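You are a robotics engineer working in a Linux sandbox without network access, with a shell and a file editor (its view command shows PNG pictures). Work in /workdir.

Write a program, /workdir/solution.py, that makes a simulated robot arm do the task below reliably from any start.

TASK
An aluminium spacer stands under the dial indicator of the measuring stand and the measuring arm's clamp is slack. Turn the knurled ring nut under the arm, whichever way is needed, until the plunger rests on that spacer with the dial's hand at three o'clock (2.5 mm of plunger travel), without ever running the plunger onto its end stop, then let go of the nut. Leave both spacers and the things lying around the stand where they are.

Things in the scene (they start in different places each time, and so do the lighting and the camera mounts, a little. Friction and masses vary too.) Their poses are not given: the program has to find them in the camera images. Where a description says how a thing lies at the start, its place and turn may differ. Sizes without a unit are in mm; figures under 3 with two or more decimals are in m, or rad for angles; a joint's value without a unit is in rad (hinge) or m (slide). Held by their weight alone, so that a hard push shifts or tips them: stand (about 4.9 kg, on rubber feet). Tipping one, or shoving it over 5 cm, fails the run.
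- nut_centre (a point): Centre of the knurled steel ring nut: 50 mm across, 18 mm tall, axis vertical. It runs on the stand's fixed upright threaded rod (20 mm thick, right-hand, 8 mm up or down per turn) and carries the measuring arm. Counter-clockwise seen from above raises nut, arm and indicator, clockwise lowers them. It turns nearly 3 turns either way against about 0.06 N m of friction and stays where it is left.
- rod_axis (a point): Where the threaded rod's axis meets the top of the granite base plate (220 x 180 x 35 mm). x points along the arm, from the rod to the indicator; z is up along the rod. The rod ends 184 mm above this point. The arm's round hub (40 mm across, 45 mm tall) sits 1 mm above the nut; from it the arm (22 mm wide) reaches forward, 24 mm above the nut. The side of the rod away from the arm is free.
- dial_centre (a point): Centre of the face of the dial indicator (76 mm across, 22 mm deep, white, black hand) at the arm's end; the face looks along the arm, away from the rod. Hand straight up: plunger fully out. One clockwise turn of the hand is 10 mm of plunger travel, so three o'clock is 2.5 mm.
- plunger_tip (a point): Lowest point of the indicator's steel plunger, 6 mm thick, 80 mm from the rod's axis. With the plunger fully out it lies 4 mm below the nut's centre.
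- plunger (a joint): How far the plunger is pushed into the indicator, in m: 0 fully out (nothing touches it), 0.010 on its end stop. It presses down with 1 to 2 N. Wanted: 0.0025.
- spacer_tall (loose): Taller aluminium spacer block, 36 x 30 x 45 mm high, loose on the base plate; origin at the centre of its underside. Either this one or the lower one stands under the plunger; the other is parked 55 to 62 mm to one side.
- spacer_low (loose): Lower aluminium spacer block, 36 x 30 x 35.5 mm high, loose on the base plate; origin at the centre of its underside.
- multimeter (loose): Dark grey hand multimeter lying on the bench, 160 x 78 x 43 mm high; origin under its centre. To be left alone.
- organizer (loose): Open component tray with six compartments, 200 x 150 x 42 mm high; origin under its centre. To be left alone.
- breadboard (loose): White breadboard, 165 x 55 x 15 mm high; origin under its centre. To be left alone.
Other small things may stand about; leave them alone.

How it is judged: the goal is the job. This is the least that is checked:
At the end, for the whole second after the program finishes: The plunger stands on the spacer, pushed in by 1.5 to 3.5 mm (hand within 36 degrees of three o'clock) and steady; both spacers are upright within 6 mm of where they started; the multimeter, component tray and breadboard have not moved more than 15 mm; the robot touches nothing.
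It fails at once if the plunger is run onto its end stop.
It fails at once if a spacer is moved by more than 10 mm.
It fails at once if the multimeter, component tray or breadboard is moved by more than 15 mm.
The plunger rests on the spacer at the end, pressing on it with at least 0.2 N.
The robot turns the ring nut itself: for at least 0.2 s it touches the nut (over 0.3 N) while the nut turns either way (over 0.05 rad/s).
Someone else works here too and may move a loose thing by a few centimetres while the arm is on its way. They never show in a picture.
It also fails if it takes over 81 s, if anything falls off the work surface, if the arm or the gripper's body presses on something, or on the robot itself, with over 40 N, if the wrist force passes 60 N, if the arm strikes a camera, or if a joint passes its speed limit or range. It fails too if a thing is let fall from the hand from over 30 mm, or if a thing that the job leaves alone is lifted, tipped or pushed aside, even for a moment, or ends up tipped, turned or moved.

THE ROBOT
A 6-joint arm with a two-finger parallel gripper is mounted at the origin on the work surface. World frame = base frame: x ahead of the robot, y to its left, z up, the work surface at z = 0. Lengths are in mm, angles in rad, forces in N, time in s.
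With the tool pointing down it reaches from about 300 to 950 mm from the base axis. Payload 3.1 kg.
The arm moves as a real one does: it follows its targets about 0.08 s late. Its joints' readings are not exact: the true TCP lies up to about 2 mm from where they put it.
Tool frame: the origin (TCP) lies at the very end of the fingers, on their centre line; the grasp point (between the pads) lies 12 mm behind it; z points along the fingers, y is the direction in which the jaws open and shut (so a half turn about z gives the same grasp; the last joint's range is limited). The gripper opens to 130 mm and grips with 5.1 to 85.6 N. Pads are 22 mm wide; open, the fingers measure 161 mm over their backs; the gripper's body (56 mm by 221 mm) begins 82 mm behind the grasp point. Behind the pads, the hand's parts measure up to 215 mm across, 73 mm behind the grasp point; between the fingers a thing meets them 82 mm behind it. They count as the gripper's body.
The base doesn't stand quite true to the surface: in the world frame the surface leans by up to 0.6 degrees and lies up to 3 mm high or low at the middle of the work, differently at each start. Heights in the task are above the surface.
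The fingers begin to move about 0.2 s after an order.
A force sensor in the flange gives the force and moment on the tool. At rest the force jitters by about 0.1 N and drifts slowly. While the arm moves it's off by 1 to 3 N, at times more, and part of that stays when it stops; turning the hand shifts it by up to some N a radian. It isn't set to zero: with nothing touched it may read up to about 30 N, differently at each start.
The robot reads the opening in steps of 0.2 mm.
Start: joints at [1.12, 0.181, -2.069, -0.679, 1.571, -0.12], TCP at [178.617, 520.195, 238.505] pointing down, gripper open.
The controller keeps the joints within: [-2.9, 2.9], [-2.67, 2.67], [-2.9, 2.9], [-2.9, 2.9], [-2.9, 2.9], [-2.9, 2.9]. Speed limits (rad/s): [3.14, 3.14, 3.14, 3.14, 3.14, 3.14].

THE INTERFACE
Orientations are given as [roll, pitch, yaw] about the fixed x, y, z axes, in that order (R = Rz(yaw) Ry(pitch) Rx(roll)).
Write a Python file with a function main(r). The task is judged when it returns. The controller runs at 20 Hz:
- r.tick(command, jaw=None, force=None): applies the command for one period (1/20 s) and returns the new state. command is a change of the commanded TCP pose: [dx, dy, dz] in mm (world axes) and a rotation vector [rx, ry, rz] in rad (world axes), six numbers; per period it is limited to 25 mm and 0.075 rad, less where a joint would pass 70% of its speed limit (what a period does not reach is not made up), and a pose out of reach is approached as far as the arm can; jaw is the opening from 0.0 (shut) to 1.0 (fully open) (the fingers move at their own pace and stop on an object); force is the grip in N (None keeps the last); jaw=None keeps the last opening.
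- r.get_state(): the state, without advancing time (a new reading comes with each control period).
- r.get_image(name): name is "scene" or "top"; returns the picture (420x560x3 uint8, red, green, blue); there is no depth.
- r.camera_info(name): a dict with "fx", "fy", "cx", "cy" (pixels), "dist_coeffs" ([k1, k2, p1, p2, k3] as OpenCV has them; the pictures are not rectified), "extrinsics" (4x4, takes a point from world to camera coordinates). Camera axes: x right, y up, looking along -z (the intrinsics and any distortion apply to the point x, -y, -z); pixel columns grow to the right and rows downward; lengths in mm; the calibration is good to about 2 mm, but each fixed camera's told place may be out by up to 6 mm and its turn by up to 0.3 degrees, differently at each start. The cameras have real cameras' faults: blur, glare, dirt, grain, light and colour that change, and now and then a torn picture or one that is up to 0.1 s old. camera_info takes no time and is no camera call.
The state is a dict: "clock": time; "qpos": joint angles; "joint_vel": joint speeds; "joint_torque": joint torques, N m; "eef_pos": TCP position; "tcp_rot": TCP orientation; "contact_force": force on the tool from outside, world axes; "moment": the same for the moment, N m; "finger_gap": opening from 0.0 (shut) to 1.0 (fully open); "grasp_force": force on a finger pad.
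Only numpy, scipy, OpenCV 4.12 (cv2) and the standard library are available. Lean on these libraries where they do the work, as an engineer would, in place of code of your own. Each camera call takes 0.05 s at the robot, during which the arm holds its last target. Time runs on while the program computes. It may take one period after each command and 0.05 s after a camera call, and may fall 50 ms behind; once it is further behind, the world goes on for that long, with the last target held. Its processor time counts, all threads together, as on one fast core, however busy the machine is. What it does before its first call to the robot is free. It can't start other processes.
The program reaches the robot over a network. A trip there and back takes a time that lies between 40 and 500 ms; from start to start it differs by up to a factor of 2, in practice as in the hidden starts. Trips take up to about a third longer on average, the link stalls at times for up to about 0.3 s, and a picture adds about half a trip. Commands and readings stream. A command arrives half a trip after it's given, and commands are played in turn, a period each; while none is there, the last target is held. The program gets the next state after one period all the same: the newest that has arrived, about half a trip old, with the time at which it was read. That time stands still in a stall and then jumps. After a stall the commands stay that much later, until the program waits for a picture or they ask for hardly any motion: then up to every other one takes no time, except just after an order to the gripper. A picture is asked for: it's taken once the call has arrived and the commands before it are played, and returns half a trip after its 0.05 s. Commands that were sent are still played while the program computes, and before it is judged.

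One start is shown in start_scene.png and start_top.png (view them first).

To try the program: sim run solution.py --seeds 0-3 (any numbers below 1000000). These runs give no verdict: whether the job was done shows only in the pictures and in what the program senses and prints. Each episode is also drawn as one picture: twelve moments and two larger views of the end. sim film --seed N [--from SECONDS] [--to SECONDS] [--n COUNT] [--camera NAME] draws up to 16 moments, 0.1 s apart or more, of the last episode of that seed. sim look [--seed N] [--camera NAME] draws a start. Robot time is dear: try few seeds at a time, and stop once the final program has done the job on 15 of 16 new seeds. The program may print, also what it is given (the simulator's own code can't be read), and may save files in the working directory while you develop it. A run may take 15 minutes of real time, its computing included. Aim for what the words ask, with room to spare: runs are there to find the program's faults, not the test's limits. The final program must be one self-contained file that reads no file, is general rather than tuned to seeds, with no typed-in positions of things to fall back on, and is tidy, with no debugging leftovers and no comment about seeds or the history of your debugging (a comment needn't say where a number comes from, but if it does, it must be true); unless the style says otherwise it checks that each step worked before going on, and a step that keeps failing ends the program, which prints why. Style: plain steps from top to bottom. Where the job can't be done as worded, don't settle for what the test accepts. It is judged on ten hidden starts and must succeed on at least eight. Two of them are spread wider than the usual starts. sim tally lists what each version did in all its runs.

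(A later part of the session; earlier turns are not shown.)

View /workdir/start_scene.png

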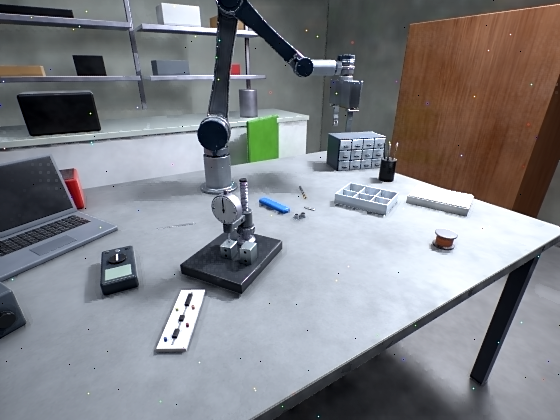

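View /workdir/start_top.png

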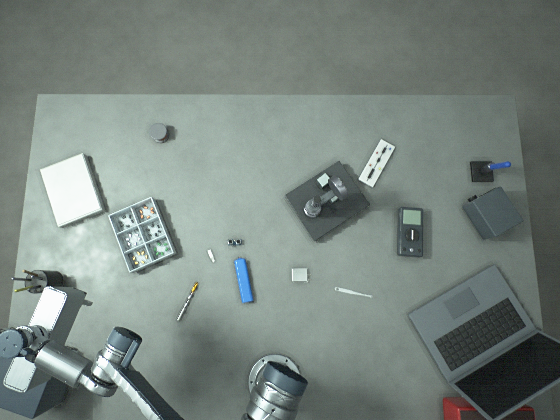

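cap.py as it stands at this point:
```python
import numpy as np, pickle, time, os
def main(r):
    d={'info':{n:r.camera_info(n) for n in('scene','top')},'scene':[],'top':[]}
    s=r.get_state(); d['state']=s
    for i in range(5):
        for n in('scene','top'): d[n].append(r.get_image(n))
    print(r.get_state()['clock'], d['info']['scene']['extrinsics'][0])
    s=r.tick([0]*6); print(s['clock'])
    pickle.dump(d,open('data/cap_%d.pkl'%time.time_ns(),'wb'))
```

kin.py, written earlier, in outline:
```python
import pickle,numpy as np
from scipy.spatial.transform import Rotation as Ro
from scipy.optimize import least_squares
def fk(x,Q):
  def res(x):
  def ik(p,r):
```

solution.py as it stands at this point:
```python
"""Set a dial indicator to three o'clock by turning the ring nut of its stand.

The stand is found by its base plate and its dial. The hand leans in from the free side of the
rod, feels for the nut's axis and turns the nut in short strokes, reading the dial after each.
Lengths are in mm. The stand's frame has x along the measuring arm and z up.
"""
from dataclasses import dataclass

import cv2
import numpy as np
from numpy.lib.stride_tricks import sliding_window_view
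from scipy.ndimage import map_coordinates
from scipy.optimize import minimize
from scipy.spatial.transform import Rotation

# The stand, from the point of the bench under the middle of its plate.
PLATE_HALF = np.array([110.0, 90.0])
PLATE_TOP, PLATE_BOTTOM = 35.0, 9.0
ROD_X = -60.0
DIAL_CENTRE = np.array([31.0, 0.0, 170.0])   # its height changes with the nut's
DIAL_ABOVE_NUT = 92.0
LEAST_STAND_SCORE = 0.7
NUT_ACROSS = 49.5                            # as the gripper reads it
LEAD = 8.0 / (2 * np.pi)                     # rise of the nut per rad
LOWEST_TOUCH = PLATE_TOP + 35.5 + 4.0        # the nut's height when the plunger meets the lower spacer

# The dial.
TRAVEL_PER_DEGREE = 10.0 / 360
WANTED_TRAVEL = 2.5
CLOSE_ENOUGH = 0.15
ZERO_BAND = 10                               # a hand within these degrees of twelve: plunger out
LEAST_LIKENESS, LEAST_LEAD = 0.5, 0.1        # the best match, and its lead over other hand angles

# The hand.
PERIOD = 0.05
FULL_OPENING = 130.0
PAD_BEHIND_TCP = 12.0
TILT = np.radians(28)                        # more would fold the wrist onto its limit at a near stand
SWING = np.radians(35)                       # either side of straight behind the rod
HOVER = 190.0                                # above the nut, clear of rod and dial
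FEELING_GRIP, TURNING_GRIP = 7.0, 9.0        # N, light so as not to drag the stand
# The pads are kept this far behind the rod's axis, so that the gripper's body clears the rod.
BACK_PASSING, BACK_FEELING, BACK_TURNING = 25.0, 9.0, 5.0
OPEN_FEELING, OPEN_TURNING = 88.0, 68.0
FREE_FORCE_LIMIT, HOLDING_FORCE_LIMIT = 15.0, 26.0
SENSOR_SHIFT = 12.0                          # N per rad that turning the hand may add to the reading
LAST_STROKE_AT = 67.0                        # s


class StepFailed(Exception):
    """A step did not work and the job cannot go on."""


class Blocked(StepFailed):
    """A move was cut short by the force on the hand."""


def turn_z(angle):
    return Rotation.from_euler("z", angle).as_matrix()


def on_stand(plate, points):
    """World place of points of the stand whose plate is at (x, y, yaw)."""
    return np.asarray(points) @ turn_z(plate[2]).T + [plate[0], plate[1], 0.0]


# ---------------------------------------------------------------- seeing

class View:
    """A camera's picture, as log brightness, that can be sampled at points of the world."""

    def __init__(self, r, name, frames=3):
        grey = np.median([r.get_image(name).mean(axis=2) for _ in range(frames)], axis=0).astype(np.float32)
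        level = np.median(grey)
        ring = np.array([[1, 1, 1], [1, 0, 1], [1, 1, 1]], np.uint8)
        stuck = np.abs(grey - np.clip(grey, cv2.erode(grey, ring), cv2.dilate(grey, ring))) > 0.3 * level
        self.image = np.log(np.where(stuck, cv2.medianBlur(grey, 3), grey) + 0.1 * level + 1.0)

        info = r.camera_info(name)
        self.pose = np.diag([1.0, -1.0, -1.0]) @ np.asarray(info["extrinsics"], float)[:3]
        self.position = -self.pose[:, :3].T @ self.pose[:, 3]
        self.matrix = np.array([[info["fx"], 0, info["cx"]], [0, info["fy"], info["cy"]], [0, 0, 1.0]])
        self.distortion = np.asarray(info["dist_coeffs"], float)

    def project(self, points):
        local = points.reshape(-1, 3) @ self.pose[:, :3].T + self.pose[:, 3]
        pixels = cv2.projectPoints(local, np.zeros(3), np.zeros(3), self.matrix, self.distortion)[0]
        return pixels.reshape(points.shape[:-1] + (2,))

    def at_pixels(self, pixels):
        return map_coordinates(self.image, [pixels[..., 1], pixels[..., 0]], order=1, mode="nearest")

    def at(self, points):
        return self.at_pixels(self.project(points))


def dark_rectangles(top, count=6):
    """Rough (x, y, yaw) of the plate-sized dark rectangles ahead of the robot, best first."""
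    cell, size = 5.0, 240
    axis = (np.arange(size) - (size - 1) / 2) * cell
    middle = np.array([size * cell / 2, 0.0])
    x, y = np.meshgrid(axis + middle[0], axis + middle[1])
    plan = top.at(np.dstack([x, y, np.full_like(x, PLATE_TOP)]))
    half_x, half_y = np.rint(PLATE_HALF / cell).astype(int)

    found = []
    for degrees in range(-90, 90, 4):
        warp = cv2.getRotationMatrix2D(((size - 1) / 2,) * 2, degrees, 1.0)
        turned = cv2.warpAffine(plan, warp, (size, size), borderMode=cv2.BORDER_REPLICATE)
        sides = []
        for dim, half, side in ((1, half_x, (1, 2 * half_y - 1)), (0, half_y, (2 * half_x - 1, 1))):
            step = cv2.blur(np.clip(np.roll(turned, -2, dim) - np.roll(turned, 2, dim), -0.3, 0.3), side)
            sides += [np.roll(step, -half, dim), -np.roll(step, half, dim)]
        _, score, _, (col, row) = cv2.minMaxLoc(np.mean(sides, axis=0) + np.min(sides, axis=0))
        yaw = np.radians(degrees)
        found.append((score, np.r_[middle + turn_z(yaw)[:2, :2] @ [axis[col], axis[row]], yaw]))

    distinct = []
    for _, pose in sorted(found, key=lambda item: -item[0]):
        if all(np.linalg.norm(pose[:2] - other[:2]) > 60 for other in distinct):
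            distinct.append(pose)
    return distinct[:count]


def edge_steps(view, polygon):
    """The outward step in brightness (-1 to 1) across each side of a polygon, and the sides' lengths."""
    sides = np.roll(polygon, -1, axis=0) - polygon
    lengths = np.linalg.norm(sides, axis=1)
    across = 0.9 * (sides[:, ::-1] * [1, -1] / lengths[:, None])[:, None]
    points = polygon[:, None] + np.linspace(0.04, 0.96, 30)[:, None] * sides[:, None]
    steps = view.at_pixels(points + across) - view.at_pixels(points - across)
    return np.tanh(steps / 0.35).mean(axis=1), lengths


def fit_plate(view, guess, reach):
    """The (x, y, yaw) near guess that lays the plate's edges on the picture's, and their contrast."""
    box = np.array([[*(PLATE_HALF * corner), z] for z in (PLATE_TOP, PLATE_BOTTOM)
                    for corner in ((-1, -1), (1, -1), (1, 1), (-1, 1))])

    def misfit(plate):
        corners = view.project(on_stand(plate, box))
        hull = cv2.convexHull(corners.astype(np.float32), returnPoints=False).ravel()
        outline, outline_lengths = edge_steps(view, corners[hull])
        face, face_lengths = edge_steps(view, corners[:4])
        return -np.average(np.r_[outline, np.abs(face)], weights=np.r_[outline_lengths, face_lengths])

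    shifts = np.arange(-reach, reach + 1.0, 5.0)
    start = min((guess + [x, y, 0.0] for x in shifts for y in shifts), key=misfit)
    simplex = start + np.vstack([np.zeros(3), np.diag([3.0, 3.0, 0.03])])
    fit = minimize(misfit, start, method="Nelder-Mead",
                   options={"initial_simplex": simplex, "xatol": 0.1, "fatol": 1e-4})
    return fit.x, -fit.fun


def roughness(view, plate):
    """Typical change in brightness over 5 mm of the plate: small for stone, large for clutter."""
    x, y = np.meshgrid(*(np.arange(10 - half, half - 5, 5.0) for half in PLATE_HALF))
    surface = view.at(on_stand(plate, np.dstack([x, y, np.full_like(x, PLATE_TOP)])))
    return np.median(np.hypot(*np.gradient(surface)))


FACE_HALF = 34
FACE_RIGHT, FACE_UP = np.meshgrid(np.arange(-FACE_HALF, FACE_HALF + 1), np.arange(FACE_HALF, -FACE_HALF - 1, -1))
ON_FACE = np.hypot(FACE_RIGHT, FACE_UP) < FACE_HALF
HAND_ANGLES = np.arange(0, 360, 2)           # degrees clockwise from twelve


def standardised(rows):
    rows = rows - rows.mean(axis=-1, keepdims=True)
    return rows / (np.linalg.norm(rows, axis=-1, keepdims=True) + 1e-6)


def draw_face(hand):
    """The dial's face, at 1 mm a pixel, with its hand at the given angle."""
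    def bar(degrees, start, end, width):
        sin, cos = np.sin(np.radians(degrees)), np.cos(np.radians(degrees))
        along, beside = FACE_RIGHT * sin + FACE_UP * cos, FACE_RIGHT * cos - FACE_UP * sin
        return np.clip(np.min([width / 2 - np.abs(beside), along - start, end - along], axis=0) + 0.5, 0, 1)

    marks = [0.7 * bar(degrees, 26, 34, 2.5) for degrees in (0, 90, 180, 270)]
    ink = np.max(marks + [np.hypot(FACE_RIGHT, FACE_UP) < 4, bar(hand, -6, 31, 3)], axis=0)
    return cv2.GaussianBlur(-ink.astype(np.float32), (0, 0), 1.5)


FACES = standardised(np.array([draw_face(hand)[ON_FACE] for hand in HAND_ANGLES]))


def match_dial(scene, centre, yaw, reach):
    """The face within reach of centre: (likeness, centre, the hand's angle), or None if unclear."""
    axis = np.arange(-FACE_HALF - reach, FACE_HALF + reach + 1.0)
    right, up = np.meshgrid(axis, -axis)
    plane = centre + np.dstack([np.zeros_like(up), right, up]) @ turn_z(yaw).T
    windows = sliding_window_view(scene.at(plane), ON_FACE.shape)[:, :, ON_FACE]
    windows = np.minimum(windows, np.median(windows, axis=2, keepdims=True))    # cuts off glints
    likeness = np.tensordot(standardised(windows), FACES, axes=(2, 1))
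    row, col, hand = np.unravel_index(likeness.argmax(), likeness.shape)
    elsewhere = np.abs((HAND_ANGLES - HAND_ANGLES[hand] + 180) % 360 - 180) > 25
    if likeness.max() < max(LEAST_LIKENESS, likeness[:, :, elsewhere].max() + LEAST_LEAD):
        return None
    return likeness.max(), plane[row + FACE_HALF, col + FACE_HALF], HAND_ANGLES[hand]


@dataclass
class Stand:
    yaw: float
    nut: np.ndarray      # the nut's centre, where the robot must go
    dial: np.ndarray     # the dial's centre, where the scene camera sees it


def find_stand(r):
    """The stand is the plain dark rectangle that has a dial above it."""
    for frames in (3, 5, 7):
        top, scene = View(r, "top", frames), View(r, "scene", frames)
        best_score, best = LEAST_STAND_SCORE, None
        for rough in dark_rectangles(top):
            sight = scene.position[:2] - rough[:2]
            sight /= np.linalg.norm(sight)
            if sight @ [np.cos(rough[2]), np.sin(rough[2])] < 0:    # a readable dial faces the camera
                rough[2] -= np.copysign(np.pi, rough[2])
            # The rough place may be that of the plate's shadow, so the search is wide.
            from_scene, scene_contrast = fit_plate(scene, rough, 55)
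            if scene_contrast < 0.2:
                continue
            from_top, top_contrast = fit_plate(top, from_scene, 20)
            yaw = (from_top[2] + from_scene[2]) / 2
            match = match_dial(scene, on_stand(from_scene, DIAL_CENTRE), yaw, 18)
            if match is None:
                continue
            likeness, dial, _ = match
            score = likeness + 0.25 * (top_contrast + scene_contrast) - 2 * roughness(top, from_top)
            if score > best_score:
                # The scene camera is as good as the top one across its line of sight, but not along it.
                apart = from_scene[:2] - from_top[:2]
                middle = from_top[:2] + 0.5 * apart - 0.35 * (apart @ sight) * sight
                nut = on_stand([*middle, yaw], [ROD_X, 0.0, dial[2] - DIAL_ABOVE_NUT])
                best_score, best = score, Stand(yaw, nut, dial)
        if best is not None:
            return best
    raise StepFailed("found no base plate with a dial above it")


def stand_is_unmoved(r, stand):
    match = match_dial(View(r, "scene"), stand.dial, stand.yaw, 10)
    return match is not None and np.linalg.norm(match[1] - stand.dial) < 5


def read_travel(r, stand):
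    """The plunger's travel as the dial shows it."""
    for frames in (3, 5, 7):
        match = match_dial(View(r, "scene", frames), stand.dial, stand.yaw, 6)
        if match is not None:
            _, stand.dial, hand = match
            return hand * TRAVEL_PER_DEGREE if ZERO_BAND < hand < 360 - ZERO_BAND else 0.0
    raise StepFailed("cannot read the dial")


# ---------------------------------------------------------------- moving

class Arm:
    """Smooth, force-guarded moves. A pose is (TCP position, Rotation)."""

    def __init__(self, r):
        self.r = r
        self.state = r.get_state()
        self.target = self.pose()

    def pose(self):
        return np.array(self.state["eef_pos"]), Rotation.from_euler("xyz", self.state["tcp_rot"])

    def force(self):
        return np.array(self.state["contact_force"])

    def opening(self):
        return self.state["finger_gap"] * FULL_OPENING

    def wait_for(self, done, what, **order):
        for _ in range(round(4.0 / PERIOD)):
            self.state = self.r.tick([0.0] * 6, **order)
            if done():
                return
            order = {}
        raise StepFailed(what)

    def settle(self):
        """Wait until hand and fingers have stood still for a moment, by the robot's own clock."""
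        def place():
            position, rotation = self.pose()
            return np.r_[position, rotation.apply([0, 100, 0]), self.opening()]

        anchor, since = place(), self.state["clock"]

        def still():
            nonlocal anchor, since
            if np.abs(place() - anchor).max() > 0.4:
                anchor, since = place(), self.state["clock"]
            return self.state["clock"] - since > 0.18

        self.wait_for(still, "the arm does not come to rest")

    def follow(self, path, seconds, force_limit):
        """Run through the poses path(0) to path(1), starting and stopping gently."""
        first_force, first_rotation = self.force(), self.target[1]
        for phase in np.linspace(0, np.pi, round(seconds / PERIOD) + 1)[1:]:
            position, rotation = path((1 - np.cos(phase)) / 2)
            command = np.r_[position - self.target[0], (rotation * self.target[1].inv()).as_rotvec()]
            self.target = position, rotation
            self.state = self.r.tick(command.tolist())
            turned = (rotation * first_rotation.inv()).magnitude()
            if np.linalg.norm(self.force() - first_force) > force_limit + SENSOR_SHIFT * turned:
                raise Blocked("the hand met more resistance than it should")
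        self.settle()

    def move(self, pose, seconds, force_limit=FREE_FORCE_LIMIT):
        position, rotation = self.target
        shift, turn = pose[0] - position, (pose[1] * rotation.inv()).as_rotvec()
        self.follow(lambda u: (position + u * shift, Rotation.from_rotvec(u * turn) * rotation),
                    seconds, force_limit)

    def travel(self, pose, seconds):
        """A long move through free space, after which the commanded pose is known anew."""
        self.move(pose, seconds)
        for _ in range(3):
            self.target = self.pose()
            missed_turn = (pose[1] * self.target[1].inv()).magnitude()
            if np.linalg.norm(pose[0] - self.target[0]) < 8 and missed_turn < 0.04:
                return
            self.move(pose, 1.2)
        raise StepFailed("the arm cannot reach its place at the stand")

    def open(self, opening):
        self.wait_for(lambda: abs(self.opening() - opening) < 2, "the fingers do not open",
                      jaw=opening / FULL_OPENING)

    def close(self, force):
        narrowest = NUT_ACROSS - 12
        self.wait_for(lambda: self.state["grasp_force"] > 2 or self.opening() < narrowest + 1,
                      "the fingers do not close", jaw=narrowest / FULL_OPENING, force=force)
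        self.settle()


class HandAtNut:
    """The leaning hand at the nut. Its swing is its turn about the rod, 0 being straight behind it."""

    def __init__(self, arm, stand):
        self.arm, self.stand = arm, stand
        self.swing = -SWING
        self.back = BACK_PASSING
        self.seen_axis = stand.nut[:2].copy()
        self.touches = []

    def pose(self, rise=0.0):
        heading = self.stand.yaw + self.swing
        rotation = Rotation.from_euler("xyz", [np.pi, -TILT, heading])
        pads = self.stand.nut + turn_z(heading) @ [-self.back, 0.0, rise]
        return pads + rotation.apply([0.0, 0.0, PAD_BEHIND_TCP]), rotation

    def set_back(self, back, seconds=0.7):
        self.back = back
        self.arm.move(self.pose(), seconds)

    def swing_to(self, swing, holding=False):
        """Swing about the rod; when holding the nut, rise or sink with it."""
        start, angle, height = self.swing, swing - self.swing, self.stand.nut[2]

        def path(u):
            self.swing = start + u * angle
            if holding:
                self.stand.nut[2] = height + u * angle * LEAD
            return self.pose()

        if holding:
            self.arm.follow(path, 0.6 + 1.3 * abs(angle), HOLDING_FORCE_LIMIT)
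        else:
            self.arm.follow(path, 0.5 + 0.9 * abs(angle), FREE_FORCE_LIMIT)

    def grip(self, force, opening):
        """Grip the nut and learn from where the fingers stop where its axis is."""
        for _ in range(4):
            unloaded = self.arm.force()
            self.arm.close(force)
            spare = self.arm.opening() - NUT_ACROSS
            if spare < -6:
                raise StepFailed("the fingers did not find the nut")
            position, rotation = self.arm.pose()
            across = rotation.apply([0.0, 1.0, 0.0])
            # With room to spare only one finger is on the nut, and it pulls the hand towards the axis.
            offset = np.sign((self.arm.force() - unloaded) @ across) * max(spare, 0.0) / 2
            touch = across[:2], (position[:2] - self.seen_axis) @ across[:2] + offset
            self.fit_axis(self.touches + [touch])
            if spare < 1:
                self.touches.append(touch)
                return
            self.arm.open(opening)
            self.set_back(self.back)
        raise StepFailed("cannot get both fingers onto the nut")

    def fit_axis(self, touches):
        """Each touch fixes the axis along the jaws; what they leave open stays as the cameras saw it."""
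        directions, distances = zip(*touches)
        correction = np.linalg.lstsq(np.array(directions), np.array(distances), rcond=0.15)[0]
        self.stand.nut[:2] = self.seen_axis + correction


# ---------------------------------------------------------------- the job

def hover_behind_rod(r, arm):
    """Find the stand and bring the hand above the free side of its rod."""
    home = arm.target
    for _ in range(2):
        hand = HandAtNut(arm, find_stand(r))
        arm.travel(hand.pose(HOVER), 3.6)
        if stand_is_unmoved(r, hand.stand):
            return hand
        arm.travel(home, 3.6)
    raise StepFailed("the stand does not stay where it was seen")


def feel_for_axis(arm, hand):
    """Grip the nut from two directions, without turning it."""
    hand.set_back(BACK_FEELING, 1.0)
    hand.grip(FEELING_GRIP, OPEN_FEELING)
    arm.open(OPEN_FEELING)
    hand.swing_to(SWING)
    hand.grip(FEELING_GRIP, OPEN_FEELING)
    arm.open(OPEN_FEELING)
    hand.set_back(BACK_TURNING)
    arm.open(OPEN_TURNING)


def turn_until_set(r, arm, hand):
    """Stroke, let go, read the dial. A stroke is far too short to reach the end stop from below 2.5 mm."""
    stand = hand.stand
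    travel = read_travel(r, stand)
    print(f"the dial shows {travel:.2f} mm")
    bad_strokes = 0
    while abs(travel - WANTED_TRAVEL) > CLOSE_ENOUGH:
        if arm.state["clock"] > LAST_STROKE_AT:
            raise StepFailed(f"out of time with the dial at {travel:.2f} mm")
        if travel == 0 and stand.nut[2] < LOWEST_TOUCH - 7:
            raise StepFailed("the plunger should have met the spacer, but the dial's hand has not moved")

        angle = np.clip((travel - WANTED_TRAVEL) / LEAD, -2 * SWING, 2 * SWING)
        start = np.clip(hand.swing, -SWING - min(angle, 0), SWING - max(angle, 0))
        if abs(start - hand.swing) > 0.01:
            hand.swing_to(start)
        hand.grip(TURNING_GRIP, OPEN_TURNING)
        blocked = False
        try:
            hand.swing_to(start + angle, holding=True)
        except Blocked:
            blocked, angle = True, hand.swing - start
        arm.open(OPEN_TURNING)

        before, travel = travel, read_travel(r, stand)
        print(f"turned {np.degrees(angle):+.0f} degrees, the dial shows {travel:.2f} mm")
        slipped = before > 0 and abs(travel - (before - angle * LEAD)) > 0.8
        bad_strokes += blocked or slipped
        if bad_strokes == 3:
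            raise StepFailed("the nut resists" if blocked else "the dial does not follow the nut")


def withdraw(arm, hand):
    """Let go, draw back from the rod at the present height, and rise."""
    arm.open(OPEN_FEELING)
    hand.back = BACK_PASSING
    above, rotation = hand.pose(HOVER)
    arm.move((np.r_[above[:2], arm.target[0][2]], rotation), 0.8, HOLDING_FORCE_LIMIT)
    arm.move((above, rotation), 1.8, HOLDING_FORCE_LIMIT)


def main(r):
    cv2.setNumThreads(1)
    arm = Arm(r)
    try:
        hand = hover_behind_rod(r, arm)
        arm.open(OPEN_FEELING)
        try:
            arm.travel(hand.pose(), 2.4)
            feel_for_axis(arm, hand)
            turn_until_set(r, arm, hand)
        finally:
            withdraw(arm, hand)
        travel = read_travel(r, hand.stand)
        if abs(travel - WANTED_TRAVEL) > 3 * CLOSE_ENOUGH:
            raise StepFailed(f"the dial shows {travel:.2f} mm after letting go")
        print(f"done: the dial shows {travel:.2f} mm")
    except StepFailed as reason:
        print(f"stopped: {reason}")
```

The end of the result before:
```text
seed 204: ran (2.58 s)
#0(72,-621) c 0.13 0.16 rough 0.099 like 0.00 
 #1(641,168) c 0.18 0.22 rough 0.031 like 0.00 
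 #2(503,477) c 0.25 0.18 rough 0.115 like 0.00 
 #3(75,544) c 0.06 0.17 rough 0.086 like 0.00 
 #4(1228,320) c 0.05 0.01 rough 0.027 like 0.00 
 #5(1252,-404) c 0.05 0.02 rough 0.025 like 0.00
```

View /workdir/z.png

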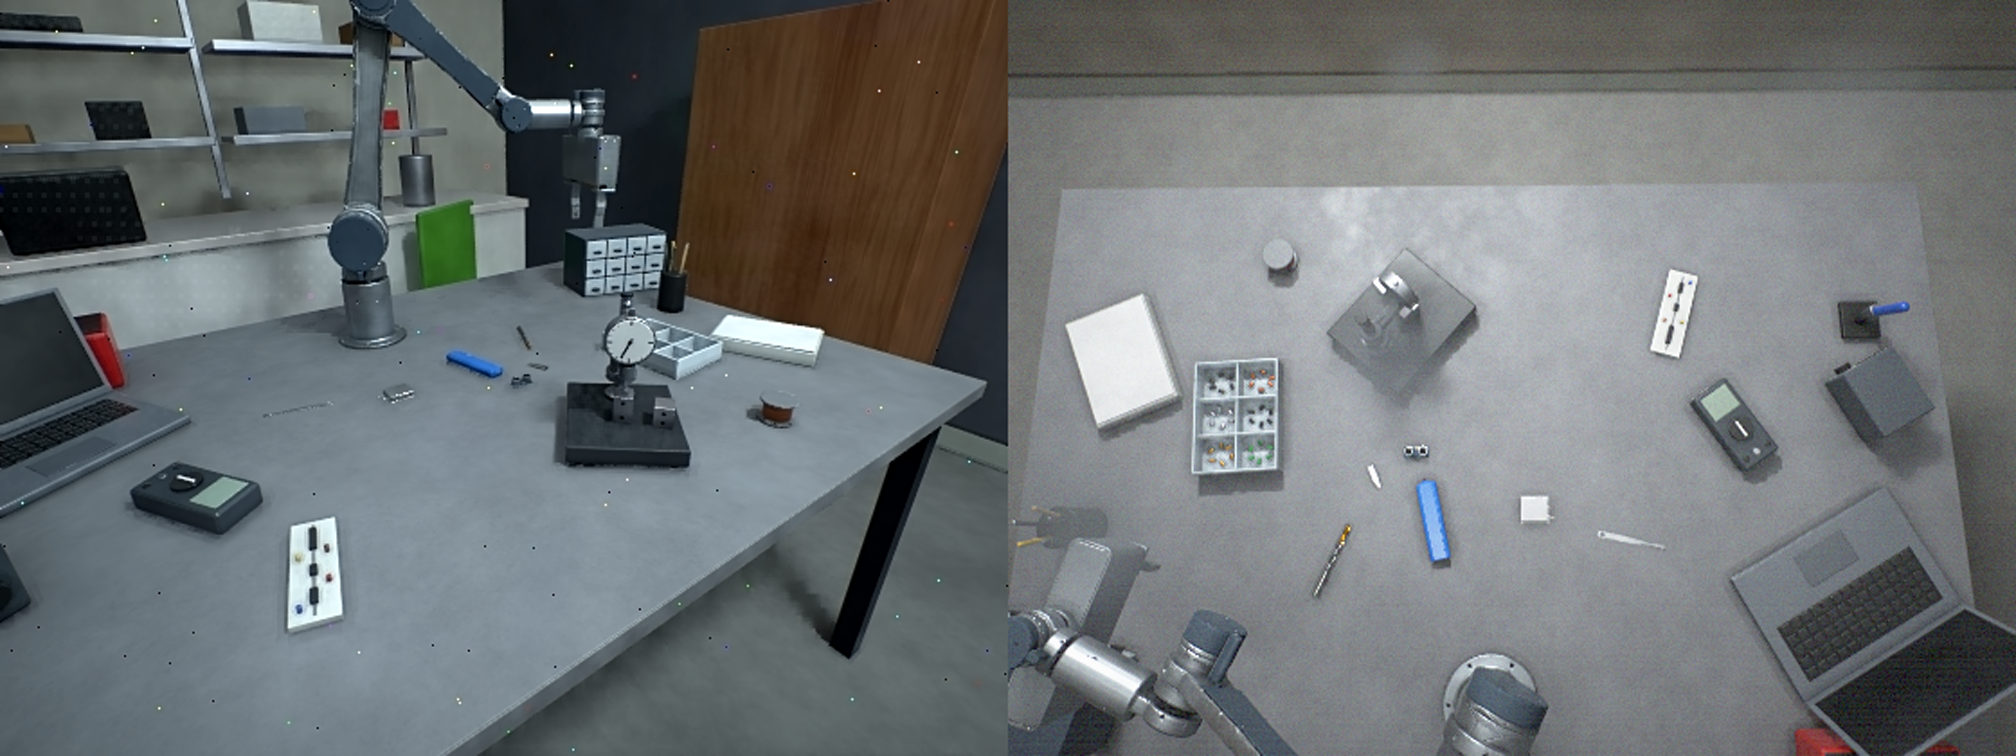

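```bash
cd /workdir; cp solution.py v9.py; python3 - <<'E'
s=open('solution.py').read()
def rep(a,b):
    global s
    assert s.count(a)==1,a
    s=s.replace(a,b)
a=s.index('def dark_rectangles');b=s.index('def edge_steps')
s=s[:a]+'''def dark_rectangles(views, count=5):
    """Rough (x, y, yaw) of the plate-sized dark slabs ahead of the robot, best first."""
    cell, size = 5.0, 240
    axis = (np.arange(size) - (size - 1) / 2) * cell
    middle = np.array([size * cell / 2, 0.0])
    x, y = np.meshgrid(axis + middle[0], axis + middle[1])
    half_x, half_y = np.rint(PLATE_HALF / cell).astype(int)
    # A slab's outline runs along its upper edges on the far side and its lower edges on the near side.
    plans = [np.dstack([view.at(np.dstack([x, y, np.full_like(x, z)])) for z in (PLATE_TOP, PLATE_BOTTOM)])
             for view in views]

    def outline_map(plan, degrees):
        warp = cv2.getRotationMatrix2D(((size - 1) / 2,) * 2, degrees, 1.0)
        turned = cv2.warpAffine(plan, warp, (size, size), borderMode=cv2.BORDER_REPLICATE)
        sides = []
        for dim, half, side in ((1, half_x, (1, 2 * half_y - 1)), (0, half_y, (2 * half_x - 1, 1))):
            step = cv2.blur(np.clip(np.roll(turned, -2, dim) - np.roll(turned, 2, dim), -0.3, 0.3), side)
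            upper, lower = cv2.split(step)
            sides += [np.roll(np.maximum(upper, lower), -half, dim), -np.roll(np.minimum(upper, lower), half, dim)]
        # Widened, because the cameras disagree by a few cells.
        return cv2.dilate(np.mean(sides, axis=0) + np.min(sides, axis=0), np.ones((3, 3), np.uint8))

    found = []
    for degrees in range(-90, 90, 4):
        _, score, _, (col, row) = cv2.minMaxLoc(sum(outline_map(plan, degrees) for plan in plans))
        yaw = np.radians(degrees)
        found.append((score, np.r_[middle + turn_z(yaw)[:2, :2] @ [axis[col], axis[row]], yaw]))

    distinct = []
    for _, pose in sorted(found, key=lambda item: -item[0]):
        if all(np.linalg.norm(pose[:2] - other[:2]) > 60 or abs(np.sin(pose[2] - other[2])) > 0.5
               for other in distinct):
            distinct.append(pose)
    return distinct[:count]


'''+s[b:]
rep("dark_rectangles(top):","dark_rectangles([top, scene]):")
rep("fit_plate(scene, rough, 55)","fit_plate(scene, rough, 40)")
open('solution.py','w').write(s)
E
sed -i 's/range(5)/range(3)/' cap.py; sim run cap.py --seeds 300-323 | grep -c ': ran'
cat > t8.py <<'E'
import pickle,glob,time,numpy as np,sys,cv2
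from multiprocessing import Pool
import solution as S
np.set_printoptions(precision=0,suppress=True)
class F:
    def __init__(s,d,g):s.d=d;s.i=0;s.g=g;s.rng=np.random.default_rng(0)
    def camera_info(s,n):return s.d['info'][n]
    def get_image(s,n):
        s.i+=1;im=s.d[n][s.i%len(s.d[n])]
        if n in s.g: im=np.clip(im*.45+.55*np.median(im)*1.2+s.rng.normal(0,4,im.shape),0,255).astype(np.uint8)
        return im
def go(f):
    cv2.setNumThreads(1);d=pickle.load(open(f,'rb'));r=F(d,'');top,sc=S.View(r,'top'),S.View(r,'scene');o=[]
    for k,rough in enumerate(S.dark_rectangles([top,sc])):
        if (sc.position[:2]-rough[:2])@[np.cos(rough[2]),np.sin(rough[2])]<0:rough[2]-=np.copysign(np.pi,rough[2])
        q,b=S.fit_plate(sc,rough,40)
        if b<.2:continue
        p,a=S.fit_plate(top,q,20);m=S.match_dial(sc,S.on_stand(q,S.DIAL_CENTRE),(p[2]+q[2])/2,18)
        if m:o.append('#%d sc %.2f (top %.2f scene %.2f like %.2f) rough%s apart%s'%(k,m[0]+.25*(a+b)-2*S.roughness(top,p),a,b,m[0],(rough-q)*[1,1,57],(p-q)*[1,1,57]))
    ref=None;e=[]
    for g in('','top','scene'):
        r=F(d,g)
        try:
            st=S.find_stand(r);tr=S.read_travel(r,st)
            e.append('%s %.1f'%(st.nut if ref is None else st.nut-ref,tr));ref=st.nut if ref is None else ref
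        except S.StepFailed:e.append('FAIL')
    return ' '.join(e)+'  '+' | '.join(o)
with Pool(4) as p:print('\n'.join(p.map(go,sorted(glob.glob('data/cap*')))))
E
OMP_NUM_THREADS=1 OPENBLAS_NUM_THREADS=1 python3 t8.py
```

```text
24
[503. 117.  76.] 0.0 [-0.  0.  0.] 0.0 [-0.  0.  0.] 0.0  #1 sc 1.04 (top 0.37 scene 0.51 like 0.88) rough[ 4.  6. -6.] apart[ 1. 15.  1.]
[618.  65.  79.] 0.0 [ 0. -0.  0.] 0.0 [1. 1. 1.] 0.0  #0 sc 1.07 (top 0.63 scene 0.59 like 0.90) rough[ 2. -9.  0.] apart[7. 3. 1.]
[591. -99.  80.] 0.0 [0. 0. 0.] 0.0 [-0. -0. -1.] 0.0  #1 sc 1.15 (top 0.52 scene 0.70 like 0.91) rough[ 3. -6. -2.] apart[14. -5. -0.]
[593.  72.  78.] 0.0 [ 0. -0.  0.] 0.0 [-0. -0.  1.] 0.0  #0 sc 1.10 (top 0.57 scene 0.68 like 0.87) rough[-7. -3. -2.] apart[-7.  1. -1.]
[633. -32.  79.] 0.0 [-1.  0.  0.] 0.0 [0. 0. 1.] 0.0  #0 sc 1.22 (top 0.65 scene 0.82 like 0.90) rough[ 5. -4. -1.] apart[ 3. -4. -1.] | #1 sc 0.51 (top 0.21 scene 0.40 like 0.62) rough[15. -4.  1.] apart[ 9. -4. -1.] | #3 sc 0.89 (top 0.20 scene 0.21 like 0.86) rough[-30.   0.   1.] apart[-22.   1.   3.]
[510.  92.  80.] 5.6 [-0.  0.  0.] 5.6 [0. 0. 0.] 5.6  #0 sc 1.11 (top 0.43 scene 0.74 like 0.87) rough[-3. -3.  1.] apart[-2.  4. -2.] | #3 sc 0.60 (top 0.16 scene 0.28 like 0.57) rough[-27.  40.  -0.] apart[-2. -3. -2.]
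[567.  12.  79.] 0.0 [ 0. -0.  0.] 0.0 [0. 0. 1.] 0.0  #0 sc 1.16 (top 0.50 scene 0.82 like 0.89) rough[-8. -2. -2.] apart[ 1. -4. -1.] | #2 sc 0.75 (top 0.29 scene 0.40 like 0.69) rough[-18. -23.  -0.] apart[-15. -15.  -1.]
[518.  38.  76.] 7.5 [ 0. -0. -0.] 7.5 [ 0. -0. -0.] 7.6  #0 sc 1.22 (top 0.75 scene 0.80 like 0.89) rough[-4.  1. -0.] apart[-14.   4.   0.]
[ 573. -109.   79.] 5.4 [0. 0. 0.] 5.4 [0. 1. 0.] 5.5  #0 sc 1.11 (top 0.48 scene 0.77 like 0.91) rough[ 0. -2. -1.] apart[ 9. -1. -1.] | #2 sc 0.68 (top 0.17 scene 0.25 like 0.71) rough[-8. 29.  3.] apart[-10.  27.  -3.]
[609.  48.  76.] 7.7 [ 0. -0.  0.] 7.7 [0. 0. 0.] 7.7  #0 sc 1.11 (top 0.69 scene 0.75 like 0.87) rough[ 1. -9.  2.] apart[ 1. -4. -0.] | #2 sc 0.55 (top 0.14 scene 0.25 like 0.57) rough[10. 17.  1.] apart[20. 13.  0.] | #4 sc 0.53 (top 0.13 scene 0.26 like 0.54) rough[-35.  25.  -1.] apart[-9. 10.  1.]
[502. -71.  77.] 6.4 [-0. -0. -0.] 6.4 [ 0. -0. -0.] 6.4  #0 sc 1.19 (top 0.46 scene 0.85 like 0.90) rough[-4.  6.  0.] apart[-8.  5. -0.] | #3 sc 0.75 (top 0.10 scene 0.23 like 0.73) rough[ -5. -15.  -1.] apart[-11.   1.   0.] | #4 sc 0.81 (top 0.11 scene 0.23 like 0.77) rough[23. 15. -0.] apart[-11.  14.  -1.]
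[583.  54.  78.] 0.0 [-62. 363.  -1.] 7.1 [-0.  0. -1.] 0.0  #0 sc 1.09 (top 0.56 scene 0.58 like 0.88) rough[-3. -9.  0.] apart[-1. -7. -0.] | #3 sc 0.51 (top 0.06 scene 0.23 like 0.52) rough[-33.  18.  -1.] apart[-15. -18.  -1.]
[620. 198.  80.] 0.0 [ 0. -0. -0.] 0.0 [0. 0. 0.] 0.0  #0 sc 1.12 (top 0.56 scene 0.65 like 0.87) rough[-3.  4. -4.] apart[-9. 10. -1.] | #3 sc 0.61 (top 0.08 scene 0.34 like 0.57) rough[-33.  24.  -5.] apart[-2. -8. -0.]
[589. -13.  78.] 0.0 [ 0. -0.  0.] 0.0 [ 0.  0. -0.] 0.0  #0 sc 1.16 (top 0.69 scene 0.66 like 0.92) rough[-2. -1.  4.] apart[5. 4. 0.]
[616. -55.  76.] 0.0 [ 0.  2. -0.] 0.0 [1. 2. 1.] 0.0  #1 sc 1.08 (top 0.27 scene 0.71 like 0.89) rough[-45.  16.   0.] apart[-8. 15. -0.]
[621. 207.  82.] 5.7 [ 0. -0.  0.] 5.7 [ 10. -10.  -1.] 5.7  #0 sc 1.05 (top 0.27 scene 0.80 like 0.84) rough[-13.  -3.  -1.] apart[-10.  11.  -0.] | #3 sc 0.71 (top 0.22 scene 0.44 like 0.62) rough[12.  2. -4.] apart[10. 11. -1.] | #4 sc 0.66 (top 0.20 scene 0.38 like 0.58) rough[ 1. 13.  1.] apart[-4.  3.  1.]
[ 548. -106.   76.] 0.0 [0. 0. 0.] 0.0 [ 0. -0.  0.] 0.0  #0 sc 1.02 (top 0.30 scene 0.65 like 0.86) rough[-7. -5.  2.] apart[-12.   7.  -0.]
[595.  56.  79.] 0.0 [ 0. -0. -0.] 0.0 [-0.  0.  0.] 0.0  #0 sc 1.14 (top 0.60 scene 0.80 like 0.88) rough[-7. -4. -2.] apart[-6.  5. -0.] | #4 sc 0.79 (top 0.19 scene 0.24 like 0.78) rough[ 6.  6. -2.] apart[ 7. -6. -2.]
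[509. 134.  78.] 6.2 [ 0. -1. -0.] 6.2 [2. 1. 3.] 6.1  #0 sc 1.16 (top 0.67 scene 0.80 like 0.87) rough[-5.  2.  4.] apart[-4.  3. -1.] | #3 sc 0.75 (top 0.13 scene 0.31 like 0.74) rough[-10.   7.  -0.] apart[-6. 19. -0.]
[528.  45.  78.] 0.0 FAIL [-0.  0. -1.] 0.0  #1 sc 1.18 (top 0.69 scene 0.52 like 0.92) rough[ 4. -6. -0.] apart[-9.  1.  1.]
[590.  12.  80.] 0.0 [ 0. -0.  0.] 0.0 [-1. -1.  0.] 0.0  #0 sc 1.13 (top 0.56 scene 0.74 like 0.87) rough[-5. 10.  1.] apart[-2.  5. -0.]
[493.  26.  79.] 6.6 [ 0. -0. -0.] 6.6 [-0.  0.  0.] 6.7  #0 sc 1.16 (top 0.67 scene 0.62 like 0.91) rough[-5. -4. -0.] apart[-3. 10. -0.]
[515. 128.  76.] 0.0 [ 0. -0.  0.] 0.0 [0. 0. 0.] 0.0  #0 sc 1.11 (top 0.75 scene 0.72 like 0.79) rough[-0.  8.  1.] apart[5. 9. 0.] | #1 sc 0.73 (top 0.17 scene 0.26 like 0.72) rough[  2. -11.   0.] apart[-21. -24.   1.] | #4 sc 0.76 (top 0.14 scene 0.26 like 0.74) rough[-5. 10. -2.] apart[11. -0.  0.]
[437.  -0.  77.] 0.0 [0. 0. 0.] 0.0 [-0. -0. -1.] 0.0  #1 sc 1.18 (top 0.57 scene 0.83 like 0.91) rough[-2.  2.  1.] apart[-2. 10. -2.] | #2 sc 0.67 (top 0.43 scene 0.39 like 0.72) rough[14. 28.  2.] apart[11. -0.  0.]
[544. 123.  81.] 6.8 [ 0. -0. -0.] 6.8 [-0. -0.  0.] 6.7  #0 sc 1.01 (top 0.48 scene 0.54 like 0.83) rough[-2. -1. -1.] apart[-21.  10.  -1.] | #3 sc 0.52 (top 0.15 scene 0.30 like 0.51) rough[-6. 12. -0.] apart[-14.  23.   1.]
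[ 505. -180.   79.] 5.5 [-0. -0. -0.] 5.5 [-0.  0.  0.] 5.5  #0 sc 1.21 (top 0.68 scene 0.73 like 0.92) rough[ 2. -1.  1.] apart[ 0. -4. -0.]
[574. -50.  80.] 7.7 [-0. -0.  0.] 7.7 [-0. -0.  0.] 7.6  #0 sc 1.10 (top 0.44 scene 0.75 like 0.87) rough[-5.  2. -2.] apart[6. 0. 0.] | #1 sc 0.83 (top 0.35 scene 0.22 like 0.78) rough[-22.  27.   2.] apart[-6.  8. -6.] | #2 sc 0.81 (top 0.30 scene 0.38 like 0.72) rough[30. 14.  0.] apart[ 8. 11.  1.]
[610. 119.  76.] 7.8 [ 0. -0.  0.] 7.8 [-0. -0.  0.] 7.8  #0 sc 1.15 (top 0.67 scene 0.78 like 0.88) rough[ 5.  7. -1.] apart[7. 6. 1.] | #1 sc 0.67 (top 0.30 scene 0.42 like 0.59) rough[-8.  0. -6.] apart[-13.  15.  -1.] | #3 sc 0.88 (top 0.21 scene 0.33 like 0.85) rough[21. 11. 14.] apart[22. 21. -0.]
[551.  44.  79.] 0.0 [0. 0. 0.] 0.0 [-0. -1.  1.] 0.0  #0 sc 1.25 (top 0.64 scene 0.77 like 0.94) rough[-5. -3. -1.] apart[ -6. -10.   1.] | #4 sc 0.87 (top 0.16 scene 0.25 like 0.84) rough[-46. -12.   1.] apart[-10. -23.  -3.]
[630.  25.  79.] 0.0 [ 0. -0.  0.] 0.0 [-0. -0.  1.] 0.0  #0 sc 1.13 (top 0.48 scene 0.72 like 0.89) rough[-2. 11.  1.] apart[-2. 11.  0.] | #2 sc 0.61 (top 0.22 scene 0.40 like 0.52) rough[26. 29.  2.] apart[ 3. 13. -0.]
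[512.  28.  77.] 7.9 [-0.  0. -0.] 7.9 [-0. -1.  0.] 7.8  #0 sc 1.19 (top 0.78 scene 0.64 like 0.89) rough[-13.  -4.   3.] apart[-6.  3.  0.] | #3 sc 0.86 (top 0.15 scene 0.28 like 0.84) rough[-5. 20.  9.] apart[  7. -19.  -1.]
[530. 104.  78.] 6.3 [ 0. -0.  0.] 6.3 [-0.  0. -1.] 6.3  #0 sc 1.12 (top 0.57 scene 0.81 like 0.83) rough[-12.   1.   1.] apart[-15.  -2.  -0.] | #3 sc 0.68 (top 0.12 scene 0.27 like 0.67) rough[-0. 11. -2.] apart[-24.   3.   2.]
[613.  14.  74.] 0.0 [-0.  0.  0.] 0.0 [ 0.  0. -0.] 0.0  #0 sc 1.14 (top 0.69 scene 0.53 like 0.91) rough[ 2. -6.  2.] apart[-11.   4.   0.]
[ 538. -154.   80.] 6.6 [-1.  1.  0.] 6.6 [-0. -0.  0.] 6.6  #0 sc 1.06 (top 0.48 scene 0.54 like 0.88) rough[-4.  0.  0.] apart[-2.  3.  0.]
[627. 100.  79.] 5.6 [0. 0. 0.] 5.6 [0. 0. 0.] 5.5  #0 sc 1.18 (top 0.59 scene 0.83 like 0.91) rough[-8. -3.  2.] apart[-11.   3.   0.]
[585. 205.  78.] 0.0 [-0.  0.  0.] 0.0 [-0. -0.  1.] 0.0  #0 sc 1.12 (top 0.57 scene 0.81 like 0.82) rough[-2.  8.  1.] apart[-1.  5. -0.] | #4 sc 0.79 (top 0.18 scene 0.21 like 0.78) rough[3. 8. 2.] apart[17. 14. -3.]
[547.  51.  80.] 0.0 [0. 0. 0.] 0.0 [0. 0. 0.] 0.0  #0 sc 1.17 (top 0.51 scene 0.90 like 0.87) rough[-10.   9.  -0.] apart[-3.  3. -0.]
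[612. 177.  79.] 7.9 [ 0. -0. -0.] 7.9 [-0. -0.  0.] 7.9  #0 sc 1.10 (top 0.40 scene 0.72 like 0.86) rough[ -9. -13.   1.] apart[-1. -1.  1.]
[623. -22.  79.] 0.0 [ 1. -0.  0.] 0.0 [-0. -0. -0.] 0.0  #0 sc 1.14 (top 0.60 scene 0.71 like 0.87) rough[-1. -4.  1.] apart[-5. -4.  1.]
[607. -68.  78.] 8.1 [ 0. -0.  0.] 8.2 [-0. -0.  0.] 8.2  #1 sc 1.11 (top 0.66 scene 0.57 like 0.85) rough[ 9. -8. -2.] apart[ 7. -6.  0.]
```

```bash
cd /workdir; python3 - <<'E'
s=open('solution.py').read()
def rep(a,b):
    global s
    assert s.count(a)==1,a
    s=s.replace(a,b)
rep('''        _, score, _, (col, row) = cv2.minMaxLoc(sum(outline_map(plan, degrees) for plan in plans))
        yaw = np.radians(degrees)
        found.append((score, np.r_[middle + turn_z(yaw)[:2, :2] @ [axis[col], axis[row]], yaw]))
''','''        scores, yaw = sum(outline_map(plan, degrees) for plan in plans), np.radians(degrees)
        for _ in range(3):
            _, score, _, (col, row) = cv2.minMaxLoc(scores)
            found.append((score, np.r_[middle + turn_z(yaw)[:2, :2] @ [axis[col], axis[row]], yaw]))
            cv2.circle(scores, (col, row), half_y, -1.0, cv2.FILLED)
''')
rep("count=5","count=8");rep("LEAST_STAND_SCORE = 0.7","LEAST_STAND_SCORE = 0.88")
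open('solution.py','w').write(s)
t=open('t8.py').read()
t=t.replace("enumerate(S.dark_rectangles([top,sc]))","[]").replace("ref=st.nut if ref is None else ref","e.append('r %.0f rel %.0f'%(np.hypot(*st.nut[:2]),np.degrees(st.yaw-np.arctan2(st.nut[1],st.nut[0]))) if ref is None else '');ref=st.nut if ref is None else ref")
open('t8.py','w').write(t)
E
OMP_NUM_THREADS=1 OPENBLAS_NUM_THREADS=1 python3 t8.py
cat > kin2.py <<'E'
from kin import *
def ik(p,r):
    def e(q):
        a,b=fk(X,q);return np.r_[a[0]-p,300*(b*r.inv()).as_rotvec()[0]]
    return least_squares(e,[.1,.9,-2.3,-2.3,1.5,0]).x
for tilt,back in((28,5),(28,25),(24,10)):
  print('tilt',tilt,'back',back,'heading -90..30 step 15: q3/q4')
  for rr in(410,425,440,455,470,490):
    o=[]
    for h in np.radians(np.arange(-90,31,15)):
        r=Ro.from_euler('xyz',[np.pi,-np.radians(tilt),h]);q=ik(np.array([rr-back*np.cos(h),-back*np.sin(h),72])+r.apply([0,0,12]),r);o.append('%.2f/%.2f'%(-q[2],-q[3]))
    print(rr,*o)
E
OMP_NUM_THREADS=1 python3 kin2.py
```

```text
[503. 117.  76.] 0.0 r 516 rel -5 [-0.  0.  0.] 0.0  [-0. -0. -0.] 0.0   
[618.  65.  79.] 0.0 r 621 rel -28 [ 0. -0.  0.] 0.0  [1. 1. 1.] 0.0   
[591. -99.  80.] 0.0 r 599 rel -27 [0. 0. 0.] 0.0  [-0. -0. -1.] 0.0   
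[593.  72.  78.] 0.0 r 597 rel -31 [ 0. -0.  0.] 0.0  [-0. -0.  1.] 0.0   
[633. -32.  79.] 0.0 r 634 rel -30 [-1.  0.  0.] 0.0  [0. 0. 1.] 0.0   
[510.  92.  80.] 5.6 r 518 rel -42 [-0.  0.  0.] 5.6  [0. 0. 0.] 5.6   
[567.  12.  79.] 0.0 r 567 rel -57 [ 0. -0.  0.] 0.0  [0. 0. 1.] 0.0   
[518.  38.  76.] 7.5 r 519 rel -34 [ 0. -0. -0.] 7.5  [ 0. -0. -0.] 7.6   
[ 573. -109.   79.] 5.4 r 584 rel -30 [0. 0. 0.] 5.4  [0. 1. 0.] 5.5   
[609.  48.  76.] 7.7 r 610 rel -1 [ 0. -0.  0.] 7.7  [0. 0. 0.] 7.7   
[502. -71.  77.] 6.4 r 507 rel -22 [-0. -0. -0.] 6.4  [ 0. -0. -0.] 6.4   
[583.  54.  78.] 0.0 r 585 rel -28 [-0.  0. -0.] 0.0  [-0.  0. -1.] 0.0   
[620. 198.  80.] 0.0 r 651 rel -60 [ 0. -0. -0.] 0.0  [0. 0. 0.] 0.0   
[589. -13.  78.] 0.0 r 589 rel -17 [ 0. -0.  0.] 0.0  [ 0.  0. -0.] 0.0   
[616. -55.  76.] 0.0 r 618 rel -5 [ 0.  2. -0.] 0.0  [1. 2. 1.] 0.0   
[621. 207.  82.] 5.7 r 655 rel -59 [ 0. -0.  0.] 5.7  [ 10. -10.  -1.] 5.7   
[ 548. -106.   76.] 0.0 r 559 rel 11 [0. 0. 0.] 0.0  [ 0. -0.  0.] 0.0   
[595.  56.  79.] 0.0 r 597 rel -38 [ 0. -0. -0.] 0.0  [-0.  0.  0.] 0.0   
[509. 134.  78.] 6.2 r 527 rel -17 [ 0. -1. -0.] 6.2  [2. 1. 3.] 6.1   
[528.  45.  78.] 0.0 r 530 rel -54 [-0.  0.  0.] 0.0  [-0.  0. -1.] 0.0   
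[590.  12.  80.] 0.0 r 590 rel -48 [ 0. -0.  0.] 0.0  [-1. -1.  0.] 0.0   
[493.  26.  79.] 6.6 r 494 rel -37 [ 0. -0. -0.] 6.6  [-0.  0.  0.] 6.7   
[515. 128.  76.] 0.0 r 530 rel 7 [ 0. -0.  0.] 0.0  [0. 0. 0.] 0.0   
[437.  -0.  77.] 0.0 r 437 rel 12 [0. 0. 0.] 0.0  [-0. -0. -1.] 0.0   
[544. 123.  81.] 6.8 r 558 rel -18 [ 0. -0. -0.] 6.8  [-0. -0.  0.] 6.7   
[ 505. -180.   79.] 5.5 r 536 rel 5 [-0. -0. -0.] 5.5  [-0.  0.  0.] 5.5   
[574. -50.  80.] 7.7 r 576 rel -7 [-0. -0.  0.] 7.7  [-0. -0.  0.] 7.6   
[610. 119.  76.] 7.8 r 621 rel -40 [ 0. -0.  0.] 7.8  [-0. -0.  0.] 7.8   
[551.  44.  79.] 0.0 r 553 rel -57 [0. 0. 0.] 0.0  [-0. -1.  1.] 0.0   
[630.  25.  79.] 0.0 r 630 rel -25 [ 0. -0.  0.] 0.0  [-0. -0.  1.] 0.0   
[512.  28.  77.] 7.9 r 513 rel -12 [-0.  0. -0.] 7.9  [-0. -1.  0.] 7.8   
[530. 104.  78.] 6.3 r 540 rel -3 [ 0. -0.  0.] 6.3  [-0.  0. -1.] 6.3   
[613.  14.  74.] 0.0 r 613 rel -5 [-0.  0.  0.] 0.0  [ 0.  0. -0.] 0.0   
[ 538. -154.   80.] 6.6 r 560 rel -2 [-1.  1.  0.] 6.6  [-0. -0.  0.] 6.6   
[627. 100.  79.] 5.6 r 635 rel -57 [0. 0. 0.] 5.6  [0. 0. 0.] 5.5   
[585. 205.  78.] 0.0 r 620 rel -51 [-0.  0.  0.] 0.0  [-0. -0.  1.] 0.0   
[547.  51.  80.] 0.0 r 549 rel -43 [0. 0. 0.] 0.0  [0. 0. 0.] 0.0   
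[612. 177.  79.] 7.9 r 637 rel -34 [ 0. -0. -0.] 7.9  [-0. -0.  0.] 7.9   
[623. -22.  79.] 0.0 r 623 rel -5 [ 1. -0.  0.] 0.0  [-0. -0. -0.] 0.0   
[607. -68.  78.] 8.1 r 611 rel -53 [ 0. -0.  0.] 8.2  [-0. -0.  0.] 8.2   
tilt 28 back 5 heading -90..30 step 15: q3/q4
410 2.63/1.57 2.74/1.96 2.83/2.40 2.89/2.84 2.95/3.20 2.98/3.45 3.26/4.48 3.24/4.26 3.27/4.09
425 2.59/1.53 2.69/1.90 2.78/2.31 2.84/2.70 2.89/3.01 2.92/3.22 2.94/3.29 2.96/3.20 2.94/2.91
440 2.55/1.49 2.65/1.84 2.73/2.22 2.79/2.58 2.83/2.87 2.86/3.04 2.88/3.10 2.89/3.00 2.87/2.75
455 2.51/1.45 2.60/1.79 2.68/2.15 2.74/2.49 2.78/2.75 2.81/2.91 2.83/2.95 2.84/2.86 2.82/2.62
470 2.47/1.42 2.56/1.75 2.64/2.09 2.70/2.40 2.74/2.64 2.76/2.79 2.78/2.83 2.79/2.74 2.77/2.52
490 2.41/1.37 2.51/1.69 2.58/2.01 2.64/2.30 2.68/2.53 2.70/2.66 2.72/2.69 2.72/2.61 2.71/2.41
tilt 28 back 25 heading -90..30 step 15: q3/q4
410 2.61/1.50 2.73/1.90 2.85/2.39 2.94/2.94 3.03/3.49 3.14/4.08 3.14/4.09 3.14/3.90 3.14/3.57
425 2.57/1.46 2.69/1.85 2.80/2.30 2.88/2.77 2.95/3.20 3.00/3.52 3.23/4.37 3.20/4.11 3.26/4.03
440 2.53/1.43 2.65/1.79 2.75/2.21 2.83/2.64 2.89/3.01 2.93/3.27 2.97/3.37 2.98/3.26 2.94/2.90
455 2.49/1.40 2.60/1.75 2.70/2.14 2.78/2.53 2.84/2.86 2.88/3.08 2.90/3.16 2.91/3.04 2.88/2.74
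470 2.45/1.37 2.56/1.71 2.66/2.08 2.73/2.44 2.79/2.74 2.83/2.94 2.85/3.00 2.85/2.89 2.83/2.61
490 2.40/1.33 2.51/1.65 2.60/2.00 2.67/2.34 2.73/2.61 2.76/2.78 2.78/2.83 2.78/2.73 2.76/2.48
tilt 24 back 10 heading -90..30 step 15: q3/q4
410 2.64/1.58 2.73/1.92 2.82/2.30 2.89/2.69 2.95/3.03 3.00/3.28 3.03/3.40 3.25/4.08 2.99/2.93
425 2.60/1.54 2.69/1.86 2.77/2.21 2.84/2.55 2.89/2.85 2.93/3.04 2.95/3.10 2.95/3.00 2.92/2.72
440 2.56/1.50 2.65/1.80 2.72/2.13 2.79/2.45 2.84/2.71 2.87/2.87 2.89/2.92 2.89/2.82 2.86/2.58
455 2.51/1.46 2.60/1.75 2.68/2.06 2.74/2.35 2.79/2.59 2.82/2.74 2.83/2.77 2.83/2.68 2.81/2.46
470 2.47/1.43 2.56/1.71 2.63/2.00 2.69/2.28 2.74/2.49 2.77/2.63 2.78/2.66 2.78/2.57 2.76/2.37
490 2.42/1.38 2.50/1.65 2.58/1.93 2.63/2.18 2.68/2.38 2.70/2.50 2.72/2.53 2.72/2.45 2.69/2.27
```

```bash
cd /workdir; cat > kin3.py <<'E'
import numpy as np
from scipy.spatial.transform import Rotation as Ro
def q34(p,R):
    z=R.apply([0,0,1]);w=p-244.6*z
    a=np.arctan2(w[1],w[0])-np.arcsin(65.9/np.hypot(*w[:2]));u=np.array([np.cos(a),np.sin(a),0]);t=np.array([-u[1],u[0],0])
    l=np.cross(z,t);l/=np.linalg.norm(l);j=w-186.85*l;x,h=j@u,j[2]-240.78
    c=(x*x+h*h-469.37**2-349.15**2)/(2*469.37*349.15)
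    if abs(c)>1:return 9,9
    q3=np.arccos(c);q2=np.arctan2(x,h)-np.arctan2(349.15*np.sin(q3),469.37+349.15*c)
    return q3,q2+q3-np.arctan2(l@u,l[2])
for back in(5,16):
  for rr in range(400,505,10):
    bad=[]
    for h in range(-90,91):
        R=Ro.from_euler('xyz',[np.pi,-np.radians(28),np.radians(h)])
        q=q34(np.array([rr-back*np.cos(np.radians(h)),-back*np.sin(np.radians(h)),70])+R.apply([0,0,12]),R)
        if max(q)>2.87:bad.append(h)
    print(back,rr,bad[:1],bad[-1:])
print(q34(np.array([435,0,72])+Ro.from_euler('xyz',[np.pi,-np.radians(28),0]).apply([0,0,12]),Ro.from_euler('xyz',[np.pi,-np.radians(28),0])))
E
python3 kin3.py; ls data/cap* | sed -n 24p
python3 - <<'E'
import pickle,glob,numpy as np,cv2
d=pickle.load(open(sorted(glob.glob('/workdir/data/cap*'))[23],'rb'));cv2.imwrite('/workdir/near.png',d['scene'][0][...,::-1])
n=cv2.resize(cv2.imread('/workdir/near.png',0),(300,225)).astype('f')
o=[(float(cv2.matchTemplate(cv2.imread(f,0)[:225,:300].astype('f'),n,cv2.TM_CCOEFF_NORMED)[0,0]),f) for f in glob.glob('/workdir/pics/film_*_3??.png')]
print(sorted(o)[::-1][:3],len(o))
E
```

```text
5 400 [-56] [58]
5 410 [-48] [53]
5 420 [-38] [47]
5 430 [-33] [39]
5 440 [-28] [26]
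5 450 [-21] [15]
5 460 [-10] [4]
5 470 [] []
5 480 [] []
5 490 [] []
5 500 [] []
16 400 [-58] [59]
16 410 [-52] [55]
16 420 [-45] [50]
16 430 [-36] [45]
16 440 [-32] [37]
16 450 [-27] [25]
16 460 [-21] [15]
16 470 [-11] [6]
16 480 [] []
16 490 [] []
16 500 [] []
(np.float64(2.875556651525433), np.float64(3.063238912688563))
data/cap_1799220890775403651.pkl
[(0.9169559478759766, '/workdir/pics/film_73_306.png'), (0.6811493635177612, '/workdir/pics/film_73_314.png'), (0.6435165405273438, '/workdir/pics/film_73_317.png')] 24
```

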